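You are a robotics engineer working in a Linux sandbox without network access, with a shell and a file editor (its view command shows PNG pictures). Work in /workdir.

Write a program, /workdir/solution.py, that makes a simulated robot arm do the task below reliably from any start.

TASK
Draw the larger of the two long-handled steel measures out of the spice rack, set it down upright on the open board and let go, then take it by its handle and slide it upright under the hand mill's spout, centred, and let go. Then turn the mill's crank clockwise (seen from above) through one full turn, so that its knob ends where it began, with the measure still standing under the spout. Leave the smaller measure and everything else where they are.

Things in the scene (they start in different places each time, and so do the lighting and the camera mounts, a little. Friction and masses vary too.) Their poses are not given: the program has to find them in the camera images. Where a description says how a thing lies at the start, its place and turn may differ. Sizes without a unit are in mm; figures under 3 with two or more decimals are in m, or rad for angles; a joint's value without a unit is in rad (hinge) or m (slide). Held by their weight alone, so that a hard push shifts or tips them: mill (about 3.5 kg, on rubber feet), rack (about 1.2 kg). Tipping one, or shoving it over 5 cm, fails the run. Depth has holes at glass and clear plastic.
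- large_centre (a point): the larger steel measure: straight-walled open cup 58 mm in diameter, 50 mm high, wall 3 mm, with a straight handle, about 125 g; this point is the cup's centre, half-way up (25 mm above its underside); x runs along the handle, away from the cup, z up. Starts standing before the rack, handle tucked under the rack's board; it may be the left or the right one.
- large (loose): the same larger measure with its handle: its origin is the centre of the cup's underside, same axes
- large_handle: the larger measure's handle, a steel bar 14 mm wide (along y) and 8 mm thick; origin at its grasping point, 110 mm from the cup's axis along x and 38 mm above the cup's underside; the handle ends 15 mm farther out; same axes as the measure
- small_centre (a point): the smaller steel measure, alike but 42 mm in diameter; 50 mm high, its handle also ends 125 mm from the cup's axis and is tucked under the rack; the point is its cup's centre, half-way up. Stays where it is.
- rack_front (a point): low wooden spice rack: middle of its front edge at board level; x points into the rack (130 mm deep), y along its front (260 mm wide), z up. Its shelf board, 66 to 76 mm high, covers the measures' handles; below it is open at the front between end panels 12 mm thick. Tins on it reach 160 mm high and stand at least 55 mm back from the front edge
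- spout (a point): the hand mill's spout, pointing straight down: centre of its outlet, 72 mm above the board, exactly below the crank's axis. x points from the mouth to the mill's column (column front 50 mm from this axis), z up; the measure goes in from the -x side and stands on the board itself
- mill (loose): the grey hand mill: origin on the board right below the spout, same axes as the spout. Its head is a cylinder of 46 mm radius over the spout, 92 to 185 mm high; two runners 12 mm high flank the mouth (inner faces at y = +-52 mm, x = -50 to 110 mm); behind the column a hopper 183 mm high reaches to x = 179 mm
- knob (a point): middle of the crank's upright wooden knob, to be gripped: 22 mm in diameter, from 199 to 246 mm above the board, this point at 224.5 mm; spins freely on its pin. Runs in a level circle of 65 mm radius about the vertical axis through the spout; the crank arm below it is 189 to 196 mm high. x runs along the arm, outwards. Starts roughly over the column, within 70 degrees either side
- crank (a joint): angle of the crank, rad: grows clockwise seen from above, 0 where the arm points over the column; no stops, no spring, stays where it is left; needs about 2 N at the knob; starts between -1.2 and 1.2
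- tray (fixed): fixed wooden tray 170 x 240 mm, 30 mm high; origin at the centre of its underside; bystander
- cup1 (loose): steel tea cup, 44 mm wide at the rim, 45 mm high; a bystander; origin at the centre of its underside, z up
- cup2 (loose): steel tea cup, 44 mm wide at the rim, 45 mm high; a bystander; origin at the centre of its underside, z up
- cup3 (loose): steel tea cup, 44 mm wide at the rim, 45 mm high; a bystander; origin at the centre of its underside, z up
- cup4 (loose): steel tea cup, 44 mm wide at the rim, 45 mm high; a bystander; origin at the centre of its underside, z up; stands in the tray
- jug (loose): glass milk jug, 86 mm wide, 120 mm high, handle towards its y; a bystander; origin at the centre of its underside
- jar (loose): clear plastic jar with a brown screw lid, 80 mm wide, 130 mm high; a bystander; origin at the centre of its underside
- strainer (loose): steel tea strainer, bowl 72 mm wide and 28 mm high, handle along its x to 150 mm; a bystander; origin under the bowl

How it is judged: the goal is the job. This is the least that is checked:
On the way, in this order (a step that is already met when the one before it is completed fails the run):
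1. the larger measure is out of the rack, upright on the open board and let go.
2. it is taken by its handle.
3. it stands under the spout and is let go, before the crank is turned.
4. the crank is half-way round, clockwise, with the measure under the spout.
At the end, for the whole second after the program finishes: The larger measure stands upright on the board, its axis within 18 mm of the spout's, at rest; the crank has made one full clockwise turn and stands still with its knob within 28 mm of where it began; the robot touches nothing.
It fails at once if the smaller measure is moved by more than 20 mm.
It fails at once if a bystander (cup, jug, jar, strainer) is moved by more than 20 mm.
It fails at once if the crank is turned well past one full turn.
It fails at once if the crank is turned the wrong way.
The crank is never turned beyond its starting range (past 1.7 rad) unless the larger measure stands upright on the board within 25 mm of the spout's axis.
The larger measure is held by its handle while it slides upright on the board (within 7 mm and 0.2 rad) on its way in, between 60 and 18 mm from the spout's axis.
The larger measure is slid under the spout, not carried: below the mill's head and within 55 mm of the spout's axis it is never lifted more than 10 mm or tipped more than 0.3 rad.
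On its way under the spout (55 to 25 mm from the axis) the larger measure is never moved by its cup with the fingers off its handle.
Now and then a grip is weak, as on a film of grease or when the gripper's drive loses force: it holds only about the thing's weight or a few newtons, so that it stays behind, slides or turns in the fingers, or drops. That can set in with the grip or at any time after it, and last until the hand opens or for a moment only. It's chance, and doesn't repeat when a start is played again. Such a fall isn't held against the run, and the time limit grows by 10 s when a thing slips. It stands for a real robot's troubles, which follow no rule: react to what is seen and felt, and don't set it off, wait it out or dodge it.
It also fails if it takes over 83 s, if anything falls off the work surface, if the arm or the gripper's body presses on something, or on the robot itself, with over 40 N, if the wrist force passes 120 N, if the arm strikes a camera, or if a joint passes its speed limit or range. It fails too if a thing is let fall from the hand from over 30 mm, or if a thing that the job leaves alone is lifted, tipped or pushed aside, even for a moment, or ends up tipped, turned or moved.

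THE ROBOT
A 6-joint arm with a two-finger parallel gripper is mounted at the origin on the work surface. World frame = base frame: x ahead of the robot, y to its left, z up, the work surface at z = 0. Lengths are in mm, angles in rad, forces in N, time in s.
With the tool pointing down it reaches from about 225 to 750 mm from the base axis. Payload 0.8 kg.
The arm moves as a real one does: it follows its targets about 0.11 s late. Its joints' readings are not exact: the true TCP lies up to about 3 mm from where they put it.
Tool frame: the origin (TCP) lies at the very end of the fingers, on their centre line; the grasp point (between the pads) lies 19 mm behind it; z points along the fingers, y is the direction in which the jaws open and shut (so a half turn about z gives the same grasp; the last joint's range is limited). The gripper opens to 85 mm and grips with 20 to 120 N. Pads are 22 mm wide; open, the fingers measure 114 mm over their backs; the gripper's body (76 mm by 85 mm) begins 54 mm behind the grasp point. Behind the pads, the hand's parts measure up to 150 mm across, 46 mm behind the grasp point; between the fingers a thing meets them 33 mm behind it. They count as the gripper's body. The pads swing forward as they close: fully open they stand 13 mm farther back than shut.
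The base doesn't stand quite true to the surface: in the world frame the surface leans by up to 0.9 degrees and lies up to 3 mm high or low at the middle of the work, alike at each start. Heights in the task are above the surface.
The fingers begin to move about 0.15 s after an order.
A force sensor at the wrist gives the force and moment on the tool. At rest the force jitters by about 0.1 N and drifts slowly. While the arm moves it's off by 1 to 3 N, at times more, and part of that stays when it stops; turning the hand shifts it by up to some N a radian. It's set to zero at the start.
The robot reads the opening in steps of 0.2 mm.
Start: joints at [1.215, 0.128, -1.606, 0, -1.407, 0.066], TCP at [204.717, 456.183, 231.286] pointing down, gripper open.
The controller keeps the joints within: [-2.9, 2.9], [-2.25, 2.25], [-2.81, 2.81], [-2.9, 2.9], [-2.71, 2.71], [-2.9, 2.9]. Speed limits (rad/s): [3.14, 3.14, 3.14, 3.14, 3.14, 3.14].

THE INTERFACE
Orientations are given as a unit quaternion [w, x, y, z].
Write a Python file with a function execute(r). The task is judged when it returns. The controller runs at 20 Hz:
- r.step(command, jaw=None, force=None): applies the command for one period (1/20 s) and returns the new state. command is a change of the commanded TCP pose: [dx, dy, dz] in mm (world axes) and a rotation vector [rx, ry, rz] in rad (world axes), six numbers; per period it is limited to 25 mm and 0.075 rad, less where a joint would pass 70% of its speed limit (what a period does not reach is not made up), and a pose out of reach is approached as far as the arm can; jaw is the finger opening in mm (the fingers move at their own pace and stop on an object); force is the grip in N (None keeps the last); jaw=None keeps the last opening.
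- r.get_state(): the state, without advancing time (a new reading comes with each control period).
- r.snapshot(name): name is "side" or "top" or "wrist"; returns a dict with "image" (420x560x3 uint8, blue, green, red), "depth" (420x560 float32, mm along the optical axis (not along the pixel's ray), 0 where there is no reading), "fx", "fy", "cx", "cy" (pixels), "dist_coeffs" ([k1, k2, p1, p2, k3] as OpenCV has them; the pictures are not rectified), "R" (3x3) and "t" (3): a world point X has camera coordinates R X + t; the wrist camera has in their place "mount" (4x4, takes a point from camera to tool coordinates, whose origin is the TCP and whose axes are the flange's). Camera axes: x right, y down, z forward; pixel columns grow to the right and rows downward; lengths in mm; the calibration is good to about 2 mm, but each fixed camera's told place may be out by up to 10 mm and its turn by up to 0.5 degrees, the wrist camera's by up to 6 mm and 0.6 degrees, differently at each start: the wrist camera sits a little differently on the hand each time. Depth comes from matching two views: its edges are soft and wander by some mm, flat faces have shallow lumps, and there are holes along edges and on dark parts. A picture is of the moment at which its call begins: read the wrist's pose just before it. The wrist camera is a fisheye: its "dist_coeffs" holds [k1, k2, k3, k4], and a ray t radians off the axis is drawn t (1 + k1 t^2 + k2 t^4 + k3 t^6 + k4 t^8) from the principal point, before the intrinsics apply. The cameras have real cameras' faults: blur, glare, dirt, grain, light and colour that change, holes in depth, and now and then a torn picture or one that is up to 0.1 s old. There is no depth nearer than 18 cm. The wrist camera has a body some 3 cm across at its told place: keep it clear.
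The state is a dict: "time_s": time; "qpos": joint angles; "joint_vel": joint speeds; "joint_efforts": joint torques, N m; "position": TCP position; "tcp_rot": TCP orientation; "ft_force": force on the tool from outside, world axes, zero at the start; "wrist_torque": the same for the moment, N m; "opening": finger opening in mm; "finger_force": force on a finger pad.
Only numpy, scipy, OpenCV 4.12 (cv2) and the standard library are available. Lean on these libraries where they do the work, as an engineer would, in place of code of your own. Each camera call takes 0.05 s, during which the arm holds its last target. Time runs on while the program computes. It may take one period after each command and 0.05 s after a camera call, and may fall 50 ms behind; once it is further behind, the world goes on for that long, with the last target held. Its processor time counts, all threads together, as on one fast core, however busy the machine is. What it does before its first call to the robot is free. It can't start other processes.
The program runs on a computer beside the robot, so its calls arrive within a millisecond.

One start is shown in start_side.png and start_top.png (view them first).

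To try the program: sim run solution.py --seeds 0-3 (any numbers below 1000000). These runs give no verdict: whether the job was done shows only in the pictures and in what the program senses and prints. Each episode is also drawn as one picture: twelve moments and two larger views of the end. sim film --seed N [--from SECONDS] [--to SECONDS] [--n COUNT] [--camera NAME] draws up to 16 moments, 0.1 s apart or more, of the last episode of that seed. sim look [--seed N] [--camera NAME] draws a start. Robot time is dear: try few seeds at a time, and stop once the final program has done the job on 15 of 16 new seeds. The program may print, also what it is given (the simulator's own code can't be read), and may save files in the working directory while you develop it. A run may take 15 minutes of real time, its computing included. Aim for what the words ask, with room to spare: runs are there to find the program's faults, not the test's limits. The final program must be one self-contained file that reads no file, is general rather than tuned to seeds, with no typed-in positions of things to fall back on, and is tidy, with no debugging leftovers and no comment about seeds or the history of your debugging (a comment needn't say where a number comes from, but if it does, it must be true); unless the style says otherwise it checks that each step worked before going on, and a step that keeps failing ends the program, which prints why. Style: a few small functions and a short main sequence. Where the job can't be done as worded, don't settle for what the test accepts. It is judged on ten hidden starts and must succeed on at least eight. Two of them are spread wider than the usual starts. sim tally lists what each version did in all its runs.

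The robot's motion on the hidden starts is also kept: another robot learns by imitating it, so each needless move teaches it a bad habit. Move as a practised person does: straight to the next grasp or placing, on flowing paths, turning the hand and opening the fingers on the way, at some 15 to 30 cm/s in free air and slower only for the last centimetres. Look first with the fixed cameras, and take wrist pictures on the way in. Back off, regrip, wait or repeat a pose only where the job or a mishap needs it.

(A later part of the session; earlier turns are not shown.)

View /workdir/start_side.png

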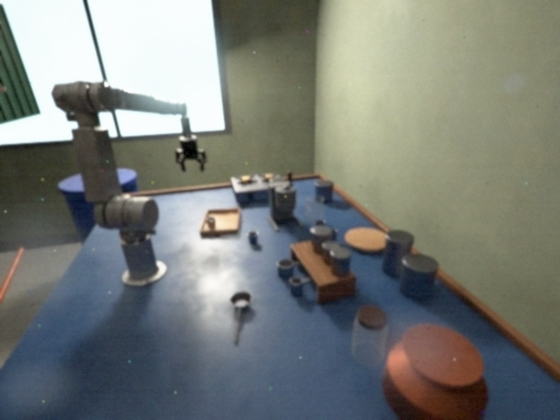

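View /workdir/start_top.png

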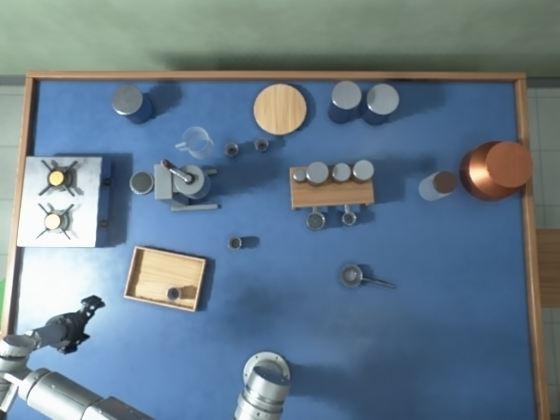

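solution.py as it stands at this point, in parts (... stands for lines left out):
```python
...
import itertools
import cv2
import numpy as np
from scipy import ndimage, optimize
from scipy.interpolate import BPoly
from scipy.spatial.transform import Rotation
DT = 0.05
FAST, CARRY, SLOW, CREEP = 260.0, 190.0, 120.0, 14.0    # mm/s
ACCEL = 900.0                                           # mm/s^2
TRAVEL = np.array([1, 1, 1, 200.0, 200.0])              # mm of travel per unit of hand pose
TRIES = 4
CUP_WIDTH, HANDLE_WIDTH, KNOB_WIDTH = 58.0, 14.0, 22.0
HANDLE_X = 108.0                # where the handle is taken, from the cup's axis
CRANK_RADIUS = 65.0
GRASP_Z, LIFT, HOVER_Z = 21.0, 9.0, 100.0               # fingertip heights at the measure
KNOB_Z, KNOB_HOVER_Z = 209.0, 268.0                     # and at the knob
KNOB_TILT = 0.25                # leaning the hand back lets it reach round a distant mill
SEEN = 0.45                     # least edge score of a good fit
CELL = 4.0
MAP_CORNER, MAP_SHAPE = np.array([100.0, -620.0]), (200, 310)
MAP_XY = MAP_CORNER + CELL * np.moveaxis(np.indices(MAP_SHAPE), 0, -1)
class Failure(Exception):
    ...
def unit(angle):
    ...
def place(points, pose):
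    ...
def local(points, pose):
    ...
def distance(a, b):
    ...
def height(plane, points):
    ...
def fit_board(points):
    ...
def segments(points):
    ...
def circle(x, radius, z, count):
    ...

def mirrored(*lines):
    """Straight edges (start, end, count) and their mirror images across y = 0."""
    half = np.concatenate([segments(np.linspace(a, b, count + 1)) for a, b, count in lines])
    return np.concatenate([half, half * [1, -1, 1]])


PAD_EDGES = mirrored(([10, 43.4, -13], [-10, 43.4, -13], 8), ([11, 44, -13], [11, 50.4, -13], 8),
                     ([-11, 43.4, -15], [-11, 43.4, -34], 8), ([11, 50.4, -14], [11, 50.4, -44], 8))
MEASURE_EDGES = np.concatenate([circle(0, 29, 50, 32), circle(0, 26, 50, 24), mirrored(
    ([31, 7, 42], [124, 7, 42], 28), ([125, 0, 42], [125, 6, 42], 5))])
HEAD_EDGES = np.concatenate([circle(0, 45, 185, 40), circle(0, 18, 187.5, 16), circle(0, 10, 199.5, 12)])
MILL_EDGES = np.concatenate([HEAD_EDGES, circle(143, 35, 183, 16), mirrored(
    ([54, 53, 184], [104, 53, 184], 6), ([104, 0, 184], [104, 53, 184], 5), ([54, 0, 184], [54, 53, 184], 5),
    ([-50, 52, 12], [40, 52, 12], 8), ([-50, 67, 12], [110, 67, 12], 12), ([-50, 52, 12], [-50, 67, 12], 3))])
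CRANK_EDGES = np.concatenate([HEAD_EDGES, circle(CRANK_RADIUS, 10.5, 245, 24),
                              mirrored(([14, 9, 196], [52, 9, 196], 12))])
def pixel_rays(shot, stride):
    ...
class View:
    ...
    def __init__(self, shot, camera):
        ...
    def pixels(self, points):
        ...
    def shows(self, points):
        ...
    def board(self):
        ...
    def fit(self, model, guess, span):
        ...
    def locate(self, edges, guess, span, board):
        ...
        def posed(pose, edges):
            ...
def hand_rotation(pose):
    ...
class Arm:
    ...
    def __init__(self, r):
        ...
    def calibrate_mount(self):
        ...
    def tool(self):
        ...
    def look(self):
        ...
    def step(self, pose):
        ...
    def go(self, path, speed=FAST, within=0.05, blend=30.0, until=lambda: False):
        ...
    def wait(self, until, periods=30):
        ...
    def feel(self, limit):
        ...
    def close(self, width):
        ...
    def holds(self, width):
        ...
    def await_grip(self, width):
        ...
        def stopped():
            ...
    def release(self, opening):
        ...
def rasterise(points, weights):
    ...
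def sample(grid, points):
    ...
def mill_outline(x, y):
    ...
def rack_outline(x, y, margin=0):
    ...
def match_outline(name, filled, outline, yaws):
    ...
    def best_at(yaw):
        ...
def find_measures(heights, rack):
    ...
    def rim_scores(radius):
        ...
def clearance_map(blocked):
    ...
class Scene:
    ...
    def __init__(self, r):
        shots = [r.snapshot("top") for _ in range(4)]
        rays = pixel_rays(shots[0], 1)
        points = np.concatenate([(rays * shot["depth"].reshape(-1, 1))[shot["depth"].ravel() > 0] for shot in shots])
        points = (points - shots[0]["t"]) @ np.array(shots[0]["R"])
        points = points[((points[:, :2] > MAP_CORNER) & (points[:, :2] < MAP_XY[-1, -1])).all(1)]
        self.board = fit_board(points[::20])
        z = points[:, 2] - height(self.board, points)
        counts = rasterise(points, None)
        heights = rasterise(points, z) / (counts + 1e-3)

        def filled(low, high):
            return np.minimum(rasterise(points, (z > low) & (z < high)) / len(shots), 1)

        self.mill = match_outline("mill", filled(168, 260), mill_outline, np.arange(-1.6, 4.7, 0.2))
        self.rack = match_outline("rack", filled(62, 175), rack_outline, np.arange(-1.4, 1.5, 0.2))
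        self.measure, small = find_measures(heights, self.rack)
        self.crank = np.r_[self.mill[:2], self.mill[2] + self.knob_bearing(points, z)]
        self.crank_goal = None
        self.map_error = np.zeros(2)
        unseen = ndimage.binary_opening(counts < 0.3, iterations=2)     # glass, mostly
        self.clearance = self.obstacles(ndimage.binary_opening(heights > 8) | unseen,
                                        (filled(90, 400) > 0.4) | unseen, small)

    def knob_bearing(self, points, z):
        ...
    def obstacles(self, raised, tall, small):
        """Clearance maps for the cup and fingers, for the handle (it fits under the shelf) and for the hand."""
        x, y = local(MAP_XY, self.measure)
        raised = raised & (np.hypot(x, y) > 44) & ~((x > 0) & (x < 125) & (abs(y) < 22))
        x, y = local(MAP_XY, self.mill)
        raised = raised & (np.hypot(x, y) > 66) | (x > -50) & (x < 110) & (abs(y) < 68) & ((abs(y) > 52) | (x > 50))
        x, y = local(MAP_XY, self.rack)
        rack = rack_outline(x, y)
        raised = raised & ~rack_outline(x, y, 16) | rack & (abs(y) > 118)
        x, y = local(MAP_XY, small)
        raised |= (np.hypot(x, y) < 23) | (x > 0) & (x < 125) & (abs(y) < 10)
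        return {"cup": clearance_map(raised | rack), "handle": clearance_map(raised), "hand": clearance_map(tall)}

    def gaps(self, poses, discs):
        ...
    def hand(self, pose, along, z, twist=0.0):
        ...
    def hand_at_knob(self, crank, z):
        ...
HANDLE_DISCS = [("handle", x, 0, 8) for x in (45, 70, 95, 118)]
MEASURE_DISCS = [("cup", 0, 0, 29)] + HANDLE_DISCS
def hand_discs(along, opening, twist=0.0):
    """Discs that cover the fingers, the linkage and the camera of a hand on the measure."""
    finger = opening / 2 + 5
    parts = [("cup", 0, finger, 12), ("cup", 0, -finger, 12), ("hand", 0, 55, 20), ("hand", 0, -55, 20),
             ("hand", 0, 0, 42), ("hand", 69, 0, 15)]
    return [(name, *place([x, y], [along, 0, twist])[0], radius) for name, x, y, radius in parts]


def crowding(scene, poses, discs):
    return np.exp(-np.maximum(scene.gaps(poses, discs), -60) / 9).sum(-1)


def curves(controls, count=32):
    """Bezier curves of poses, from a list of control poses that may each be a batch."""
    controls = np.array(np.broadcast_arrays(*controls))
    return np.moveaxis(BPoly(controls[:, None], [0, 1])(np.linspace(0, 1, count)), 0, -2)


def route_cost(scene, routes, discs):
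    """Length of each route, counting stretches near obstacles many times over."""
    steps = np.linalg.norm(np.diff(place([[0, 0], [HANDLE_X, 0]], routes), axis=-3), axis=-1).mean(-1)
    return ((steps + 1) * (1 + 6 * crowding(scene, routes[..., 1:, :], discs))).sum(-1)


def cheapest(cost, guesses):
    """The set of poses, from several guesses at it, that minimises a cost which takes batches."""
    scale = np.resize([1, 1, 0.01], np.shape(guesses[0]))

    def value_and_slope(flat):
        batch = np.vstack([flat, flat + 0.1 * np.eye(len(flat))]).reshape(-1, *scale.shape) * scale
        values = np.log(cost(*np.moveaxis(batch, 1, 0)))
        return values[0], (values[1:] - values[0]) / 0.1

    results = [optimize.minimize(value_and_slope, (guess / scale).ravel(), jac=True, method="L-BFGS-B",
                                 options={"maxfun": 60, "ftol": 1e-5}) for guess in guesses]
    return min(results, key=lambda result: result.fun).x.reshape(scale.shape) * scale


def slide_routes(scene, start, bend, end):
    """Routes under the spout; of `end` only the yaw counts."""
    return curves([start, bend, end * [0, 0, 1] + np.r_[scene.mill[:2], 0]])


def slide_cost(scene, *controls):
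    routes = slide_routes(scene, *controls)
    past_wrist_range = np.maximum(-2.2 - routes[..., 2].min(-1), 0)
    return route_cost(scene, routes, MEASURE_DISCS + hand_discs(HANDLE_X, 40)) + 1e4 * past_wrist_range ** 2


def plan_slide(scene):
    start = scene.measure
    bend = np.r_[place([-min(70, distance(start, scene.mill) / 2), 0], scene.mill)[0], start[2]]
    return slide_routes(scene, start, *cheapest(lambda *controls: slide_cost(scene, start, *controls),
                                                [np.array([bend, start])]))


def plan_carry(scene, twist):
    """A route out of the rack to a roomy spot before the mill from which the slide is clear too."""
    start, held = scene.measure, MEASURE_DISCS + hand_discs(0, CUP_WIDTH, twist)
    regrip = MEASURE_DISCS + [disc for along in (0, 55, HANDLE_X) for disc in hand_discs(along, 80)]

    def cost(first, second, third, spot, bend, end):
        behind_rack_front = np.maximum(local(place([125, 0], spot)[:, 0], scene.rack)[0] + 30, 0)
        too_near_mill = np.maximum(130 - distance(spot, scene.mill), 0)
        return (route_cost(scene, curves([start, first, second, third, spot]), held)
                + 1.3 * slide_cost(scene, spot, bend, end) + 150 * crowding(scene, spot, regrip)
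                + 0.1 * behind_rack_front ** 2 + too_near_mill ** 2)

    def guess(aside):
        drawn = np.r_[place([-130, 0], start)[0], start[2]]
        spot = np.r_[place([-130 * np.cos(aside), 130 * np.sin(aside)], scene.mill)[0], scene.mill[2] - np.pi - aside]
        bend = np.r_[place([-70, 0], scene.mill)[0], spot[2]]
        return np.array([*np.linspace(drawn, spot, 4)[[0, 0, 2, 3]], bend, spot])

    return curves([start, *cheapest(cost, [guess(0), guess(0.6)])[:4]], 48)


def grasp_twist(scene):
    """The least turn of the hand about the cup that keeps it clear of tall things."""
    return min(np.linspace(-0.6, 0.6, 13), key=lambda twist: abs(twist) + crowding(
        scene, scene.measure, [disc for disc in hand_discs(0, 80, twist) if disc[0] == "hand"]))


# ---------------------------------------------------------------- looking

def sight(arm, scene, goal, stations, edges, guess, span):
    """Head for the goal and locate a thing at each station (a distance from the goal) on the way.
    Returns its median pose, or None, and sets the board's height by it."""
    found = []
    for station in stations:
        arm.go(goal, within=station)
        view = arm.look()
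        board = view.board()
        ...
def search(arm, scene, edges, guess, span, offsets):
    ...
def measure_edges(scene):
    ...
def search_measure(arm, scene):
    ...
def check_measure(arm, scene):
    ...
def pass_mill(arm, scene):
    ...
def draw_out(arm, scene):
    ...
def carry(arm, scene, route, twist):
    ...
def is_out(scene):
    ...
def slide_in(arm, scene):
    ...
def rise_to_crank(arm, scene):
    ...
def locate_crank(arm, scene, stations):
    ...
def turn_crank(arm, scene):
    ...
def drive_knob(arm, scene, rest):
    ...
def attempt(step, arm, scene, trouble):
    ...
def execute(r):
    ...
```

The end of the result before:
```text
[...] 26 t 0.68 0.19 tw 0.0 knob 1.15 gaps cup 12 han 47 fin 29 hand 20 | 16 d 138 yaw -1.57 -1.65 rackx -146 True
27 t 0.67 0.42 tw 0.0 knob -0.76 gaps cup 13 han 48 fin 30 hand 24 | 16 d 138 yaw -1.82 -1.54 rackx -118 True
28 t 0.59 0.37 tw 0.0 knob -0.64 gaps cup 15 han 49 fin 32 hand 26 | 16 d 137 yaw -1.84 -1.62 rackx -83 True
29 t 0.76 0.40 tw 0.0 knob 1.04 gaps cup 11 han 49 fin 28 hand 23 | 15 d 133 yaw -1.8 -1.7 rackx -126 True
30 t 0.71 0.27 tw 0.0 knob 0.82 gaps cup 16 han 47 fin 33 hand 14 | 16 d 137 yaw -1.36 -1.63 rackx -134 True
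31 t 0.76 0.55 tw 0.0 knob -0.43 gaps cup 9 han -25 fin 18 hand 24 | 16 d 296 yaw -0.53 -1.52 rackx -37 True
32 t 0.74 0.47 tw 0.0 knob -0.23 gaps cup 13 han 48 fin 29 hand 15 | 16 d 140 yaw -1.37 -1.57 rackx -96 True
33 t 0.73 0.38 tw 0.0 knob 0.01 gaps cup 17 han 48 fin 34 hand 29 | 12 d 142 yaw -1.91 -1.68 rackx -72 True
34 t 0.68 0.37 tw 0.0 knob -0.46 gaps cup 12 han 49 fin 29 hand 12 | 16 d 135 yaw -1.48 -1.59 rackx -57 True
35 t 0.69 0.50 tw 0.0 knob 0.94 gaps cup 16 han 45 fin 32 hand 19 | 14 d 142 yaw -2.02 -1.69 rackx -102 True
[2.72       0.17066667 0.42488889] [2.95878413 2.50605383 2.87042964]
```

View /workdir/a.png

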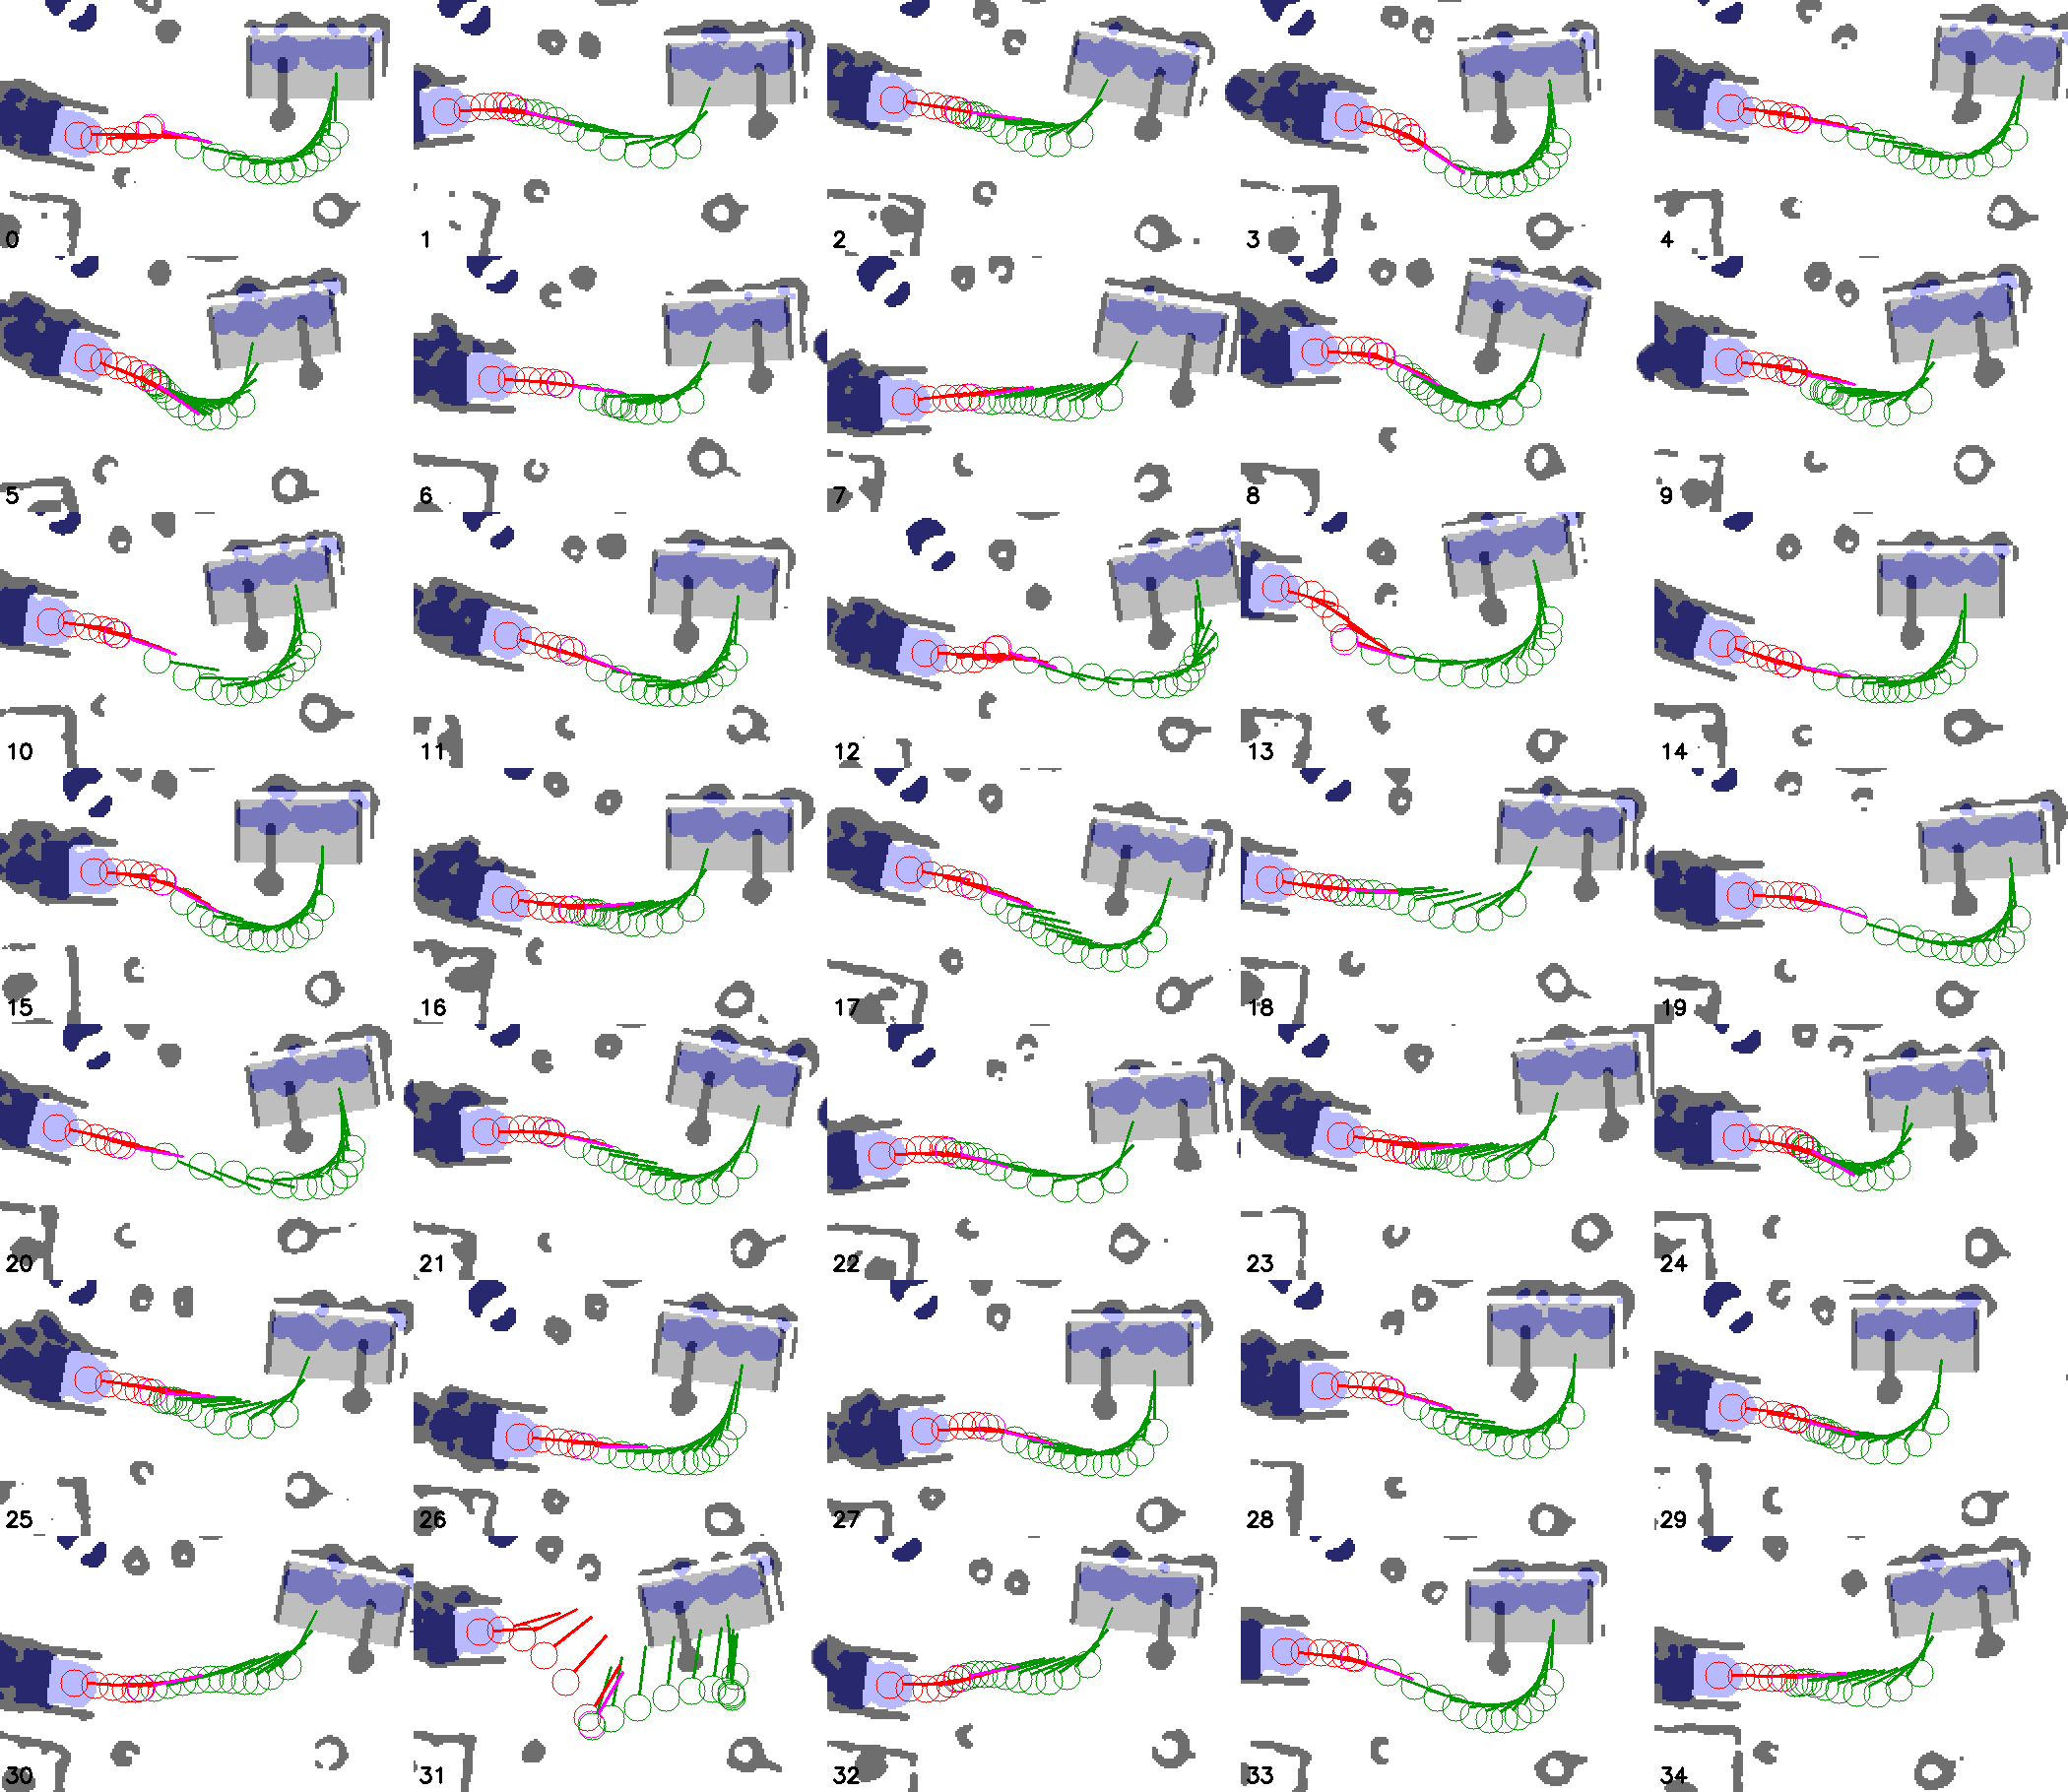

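```bash
cd /workdir; python3 - <<'E'
s=open('solution.py').read()
s=s.replace('43.4','42.7').replace('[11, 44, -13]','[11, 43.2, -13]').replace('50.4','49.7')
s=s.replace("/ len(shots), 1)","/ np.median(counts), 1)")
s=s.replace('''        self.clearance = self.obstacles(ndimage.binary_opening(heights > 8) | unseen,
                                        (filled(90, 400) > 0.4) | unseen, small)
''','''        raised = ndimage.binary_propagation(heights > 9, mask=ndimage.gaussian_filter(heights, 1) > 4.5)
        self.clearance = self.obstacles(raised | unseen, (filled(90, 400) > 0.3) | unseen, small)
''')
s=s.replace('''        raised = raised & (np.hypot(x, y) > 44) & ~((x > 0) & (x < 125) & (abs(y) < 22))
        x, y = local(MAP_XY, self.mill)
        raised = raised & (np.hypot(x, y) > 66) | (x > -50) & (x < 110) & (abs(y) < 68) & ((abs(y) > 52) | (x > 50))
''','''        raised = raised & (np.hypot(x, y) > 52) & ~((x > 0) & (x < 125) & (abs(y) < 35))
        x, y = local(MAP_XY, self.mill)
        raised &= (abs(x) > 72) | (abs(y) > 68)
        raised |= (x > -50) & (x < 110) & (abs(y) < 68) & ((abs(y) > 52) | (x > 50))
''').replace("rack_outline(x, y, 16) | rack","rack_outline(x, y, 22) | rack")
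a=s.index('def crowding');b=s.index('def grasp_twist')
s=s[:a]+'''def crowding(scene, poses, discs):
    """A penalty for each disc that grows steeply as it nears an obstacle."""
    return np.exp(-scene.gaps(poses, discs) / 20)


def curves(controls, count=32):
    """Bezier curves of poses, from a list of control poses that may each be a batch."""
    controls = np.array(np.broadcast_arrays(*controls))
    return np.moveaxis(BPoly(controls[:, None], [0, 1])(np.linspace(0, 1, count)), 0, -2)


def route_penalties(scene, routes, discs, weight):
    """Penalties on the travel of cup and handle (times the weight) and on nearness to obstacles."""
    travel = np.diff(place([[0, 0], [HANDLE_X, 0]], routes), axis=-3)
    return [weight * travel, 8 * crowding(scene, routes, discs)]


def best_poses(penalties, guess):
    """The poses, near the guess, with the least sum of squared penalties(*poses), which takes batches."""
    scale = np.resize([1, 1, 0.01], guess.shape)

    def residuals(batch):
        terms = penalties(*np.moveaxis(batch.reshape(-1, *guess.shape) * scale, 1, 0))
        return np.hstack([term.reshape(len(batch), -1) for term in terms])

    def jacobian(flat):
        return (residuals(flat + np.eye(len(flat)) / 2) - residuals(flat - np.eye(len(flat)) / 2)).T

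    start = (guess / scale).ravel()
    change = optimize.least_squares(lambda change: residuals(start + change[None])[0], np.zeros_like(start),
                                    lambda change: jacobian(start + change), x_scale=20, ftol=1e-3, max_nfev=30).x
    return (start + change).reshape(guess.shape) * scale


SLIDE_DISCS = MEASURE_DISCS + hand_discs(HANDLE_X, 40)


def slide_routes(scene, start, bend, end):
    """Routes that end under the spout; of `end` only the yaw counts."""
    return curves([start, bend, end * [0, 0, 1] + np.r_[scene.mill[:2], 0]], 20)


def slide_penalties(scene, *controls):
    routes = slide_routes(scene, *controls)
    past_wrist_range = np.maximum(-2.15 - routes[..., 2], 0)
    return route_penalties(scene, routes, SLIDE_DISCS, 0.3) + [100 * past_wrist_range]


def plan_slide(scene):
    start = scene.measure
    bend = np.r_[place([-distance(start, scene.mill) / 2, 0], scene.mill)[0], start[2]]
    controls = best_poses(lambda *controls: slide_penalties(scene, start, *controls), np.array([bend, start]))
    return slide_routes(scene, start, *controls)


def plan_carry(scene, twist):
    """A route out of the rack to a roomy spot before the mill, from which the slide is clear too."""
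    start, held = scene.measure, MEASURE_DISCS + hand_discs(0, CUP_WIDTH, twist)
    regrip = MEASURE_DISCS + [disc for along in (0, 55, HANDLE_X) for disc in hand_discs(along, 80)]

    def penalties(first, second, third, spot, bend, end):
        behind_rack_front = np.maximum(local(place([125, 0], spot), scene.rack)[0] + 30, 0)
        too_near_mill = np.maximum(130 - distance(spot, scene.mill), 0)
        return [*route_penalties(scene, curves([start, first, second, third, spot]), held, 0.15),
                *slide_penalties(scene, spot, bend, end), 12 * crowding(scene, spot, regrip),
                0.3 * behind_rack_front, too_near_mill]

    for draw, aside in itertools.product((170, 120, 220), (0.3, 0.7, -0.1)):
        drawn = np.r_[place([-draw, 0], start)[0], start[2]]
        spot = np.r_[place(130 * unit(np.pi - aside), scene.mill)[0], scene.mill[2] - np.pi - aside]
        bend = np.r_[place([-70, 0], scene.mill)[0], spot[2]]
        controls = best_poses(penalties, np.array([*np.linspace(drawn, spot, 4)[[0, 0, 2, 3]], bend, spot]))
        route = curves([start, *controls[:4]], 48)
        least_gap = min(scene.gaps(start, held).min() - 2, 4)
        if min(scene.gaps(route, held).min(), scene.gaps(slide_routes(scene, *controls[3:]), SLIDE_DISCS).min()) > least_gap:
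            return route
    raise Failure("there is no clear way from the rack to the mill")


'''+s[b:]
s=s.replace('''    return min(np.linspace(-0.6, 0.6, 13), key=lambda twist: abs(twist) + crowding(
        scene, scene.measure, [disc for disc in hand_discs(0, 80, twist) if disc[0] == "hand"]))
''','''    def cost(twist):
        upper_parts = [disc for disc in hand_discs(0, 80, twist) if disc[0] == "hand"]
        return abs(twist) + (crowding(scene, scene.measure, upper_parts) ** 2).sum()

    return min(np.linspace(-0.5, 0.5, 11), key=cost)
''')
open('solution.py','w').write(s)
E
OMP_NUM_THREADS=1 OPENBLAS_NUM_THREADS=1 python3 off.py
```

View /workdir/a.png

```text
0 t 0.73 0.20 tw 0.0 knob -0.68 gaps cup 15 han 46 fin 27 hand 25 | 16 d 147 yaw -1.8 -1.55 rackx -82 True
1 t 0.65 0.28 tw 0.0 knob 0.40 gaps cup 17 han 45 fin 32 hand 15 | 16 d 135 yaw -1.83 -1.54 rackx -29 True
2 t 0.74 0.19 tw 0.0 knob 1.00 gaps cup 10 han 48 fin 25 hand 7 | 16 d 131 yaw -1.78 -1.74 rackx -79 True
3 t 0.75 0.15 tw 0.0 knob 0.90 gaps cup 14 han 45 fin 29 hand 22 | 15 d 131 yaw -2.13 -1.84 rackx -113 True
4 t 0.77 0.31 tw 0.0 knob -0.29 gaps cup 10 han 44 fin 27 hand 18 | 15 d 139 yaw -1.79 -1.68 rackx -101 True
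5 t 0.58 0.12 tw 0.0 knob -0.28 gaps cup 10 han 51 fin 27 hand 14 | 15 d 130 yaw -2.15 -1.94 rackx -84 True
6 t 0.52 0.15 tw 0.0 knob -1.18 gaps cup 20 han 45 fin 29 hand 21 | 12 d 131 yaw -1.74 -1.57 rackx -38 True
7 t 0.56 0.29 tw 0.0 knob -0.85 gaps cup 18 han 48 fin 32 hand 19 | 15 d 132 yaw -1.49 -1.46 rackx -97 True
8 t 0.73 0.12 tw 0.0 knob -0.58 gaps cup 8 han 41 fin 8 hand 20 | 16 d 135 yaw -2.01 -1.6 rackx -105 True
9 t 0.71 0.27 tw 0.0 knob 0.47 gaps cup 14 han 48 fin 30 hand 14 | 15 d 131 yaw -1.79 -1.68 rackx -31 True
10 t 0.58 0.16 tw 0.0 knob 0.33 gaps cup 14 han 33 fin 16 hand 25 | 15 d 136 yaw -2.01 -1.74 rackx -62 True
11 t 0.63 0.17 tw 0.0 knob -0.03 gaps cup 14 han 42 fin 21 hand 21 | 16 d 132 yaw -1.92 -1.86 rackx -124 True
12 t 0.77 0.12 tw 0.5 knob 0.76 gaps cup 13 han 33 fin 10 hand 5 | 16 d 144 yaw -1.89 -1.58 rackx -67 True
13 t 0.75 0.17 tw 0.0 knob 1.01 gaps cup 16 han 45 fin 27 hand 25 | 15 d 156 yaw -1.96 -1.85 rackx -100 True
14 t 0.72 0.22 tw 0.0 knob -0.17 gaps cup 11 han 41 fin 24 hand 26 | 11 d 136 yaw -1.8 -1.91 rackx -120 True
15 t 0.65 0.10 tw 0.0 knob -0.39 gaps cup 17 han 46 fin 33 hand 27 | 11 d 137 yaw -1.97 -1.68 rackx -95 True
16 t 0.61 0.19 tw 0.0 knob -1.14 gaps cup 15 han 51 fin 26 hand 12 | 16 d 134 yaw -1.6 -1.67 rackx -73 True
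17 t 0.58 0.12 tw 0.0 knob -0.32 gaps cup 12 han 49 fin 27 hand 20 | 14 d 136 yaw -1.95 -1.78 rackx -80 True
18 t 0.58 0.19 tw 0.0 knob 0.45 gaps cup 5 han 44 fin 24 hand 7 | 13 d 135 yaw -1.63 -1.74 rackx -73 True
19 t 0.73 0.24 tw 0.0 knob 0.60 gaps cup 7 han 34 fin 19 hand 21 | 16 d 136 yaw -1.9 -1.63 rackx -57 True
20 t 0.76 0.26 tw 0.0 knob -0.29 gaps cup 14 han 33 fin 19 hand 22 | 14 d 140 yaw -1.84 -1.81 rackx -40 True
21 t 0.55 0.09 tw 0.0 knob 0.06 gaps cup 14 han 41 fin 31 hand 21 | 16 d 138 yaw -1.83 -1.59 rackx -120 True
22 t 0.65 0.27 tw 0.0 knob 0.22 gaps cup 16 han 48 fin 33 hand 17 | 16 d 135 yaw -1.83 -1.53 rackx -29 True
23 t 0.76 0.15 tw 0.0 knob -0.41 gaps cup 16 han 49 fin 32 hand 17 | 15 d 133 yaw -1.55 -1.72 rackx -61 True
24 t 0.74 0.31 tw 0.0 knob -0.21 gaps cup 12 han 52 fin 29 hand 17 | 16 d 131 yaw -2.13 -1.72 rackx -86 True
25 t 0.70 0.22 tw 0.0 knob -0.97 gaps cup 9 han 53 fin 27 hand 10 | 15 d 130 yaw -1.69 -1.71 rackx -64 True
26 t 0.74 0.18 tw 0.0 knob 1.15 gaps cup 12 han 47 fin 29 hand 20 | 16 d 132 yaw -1.75 -1.67 rackx -162 True
27 t 0.63 0.12 tw 0.0 knob -0.76 gaps cup 13 han 47 fin 30 hand 24 | 16 d 134 yaw -1.76 -1.53 rackx -114 True
28 t 0.55 0.13 tw 0.0 knob -0.64 gaps cup 15 han 50 fin 32 hand 26 | 16 d 134 yaw -1.88 -1.63 rackx -87 True
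29 t 0.53 0.13 tw 0.0 knob 1.04 gaps cup 11 han 51 fin 28 hand 23 | 15 d 132 yaw -1.9 -1.74 rackx -139 True
30 t 0.70 0.17 tw 0.0 knob 0.82 gaps cup 16 han 48 fin 32 hand 14 | 16 d 131 yaw -1.55 -1.66 rackx -157 True
31 t 0.53 0.18 tw 0.0 knob -0.43 gaps cup 14 han 40 fin 31 hand 24 | 16 d 141 yaw -2.1 -1.65 rackx -28 True
32 t 0.60 0.19 tw 0.0 knob -0.23 gaps cup 13 han 48 fin 29 hand 15 | 16 d 134 yaw -1.41 -1.55 rackx -100 True
33 t 0.65 0.20 tw 0.0 knob 0.01 gaps cup 17 han 44 fin 34 hand 29 | 12 d 140 yaw -1.91 -1.7 rackx -74 True
34 t 0.51 0.11 tw 0.0 knob -0.46 gaps cup 12 han 48 fin 29 hand 12 | 16 d 130 yaw -1.53 -1.61 rackx -64 True
35 t 0.49 0.07 tw 0.0 knob 0.94 gaps cup 16 han 45 fin 32 hand 19 | 14 d 139 yaw -2.0 -1.67 rackx -98 True
[1.72266667 0.22755556 2.54044444] [2.92264234 2.47054574 2.79726371]
```

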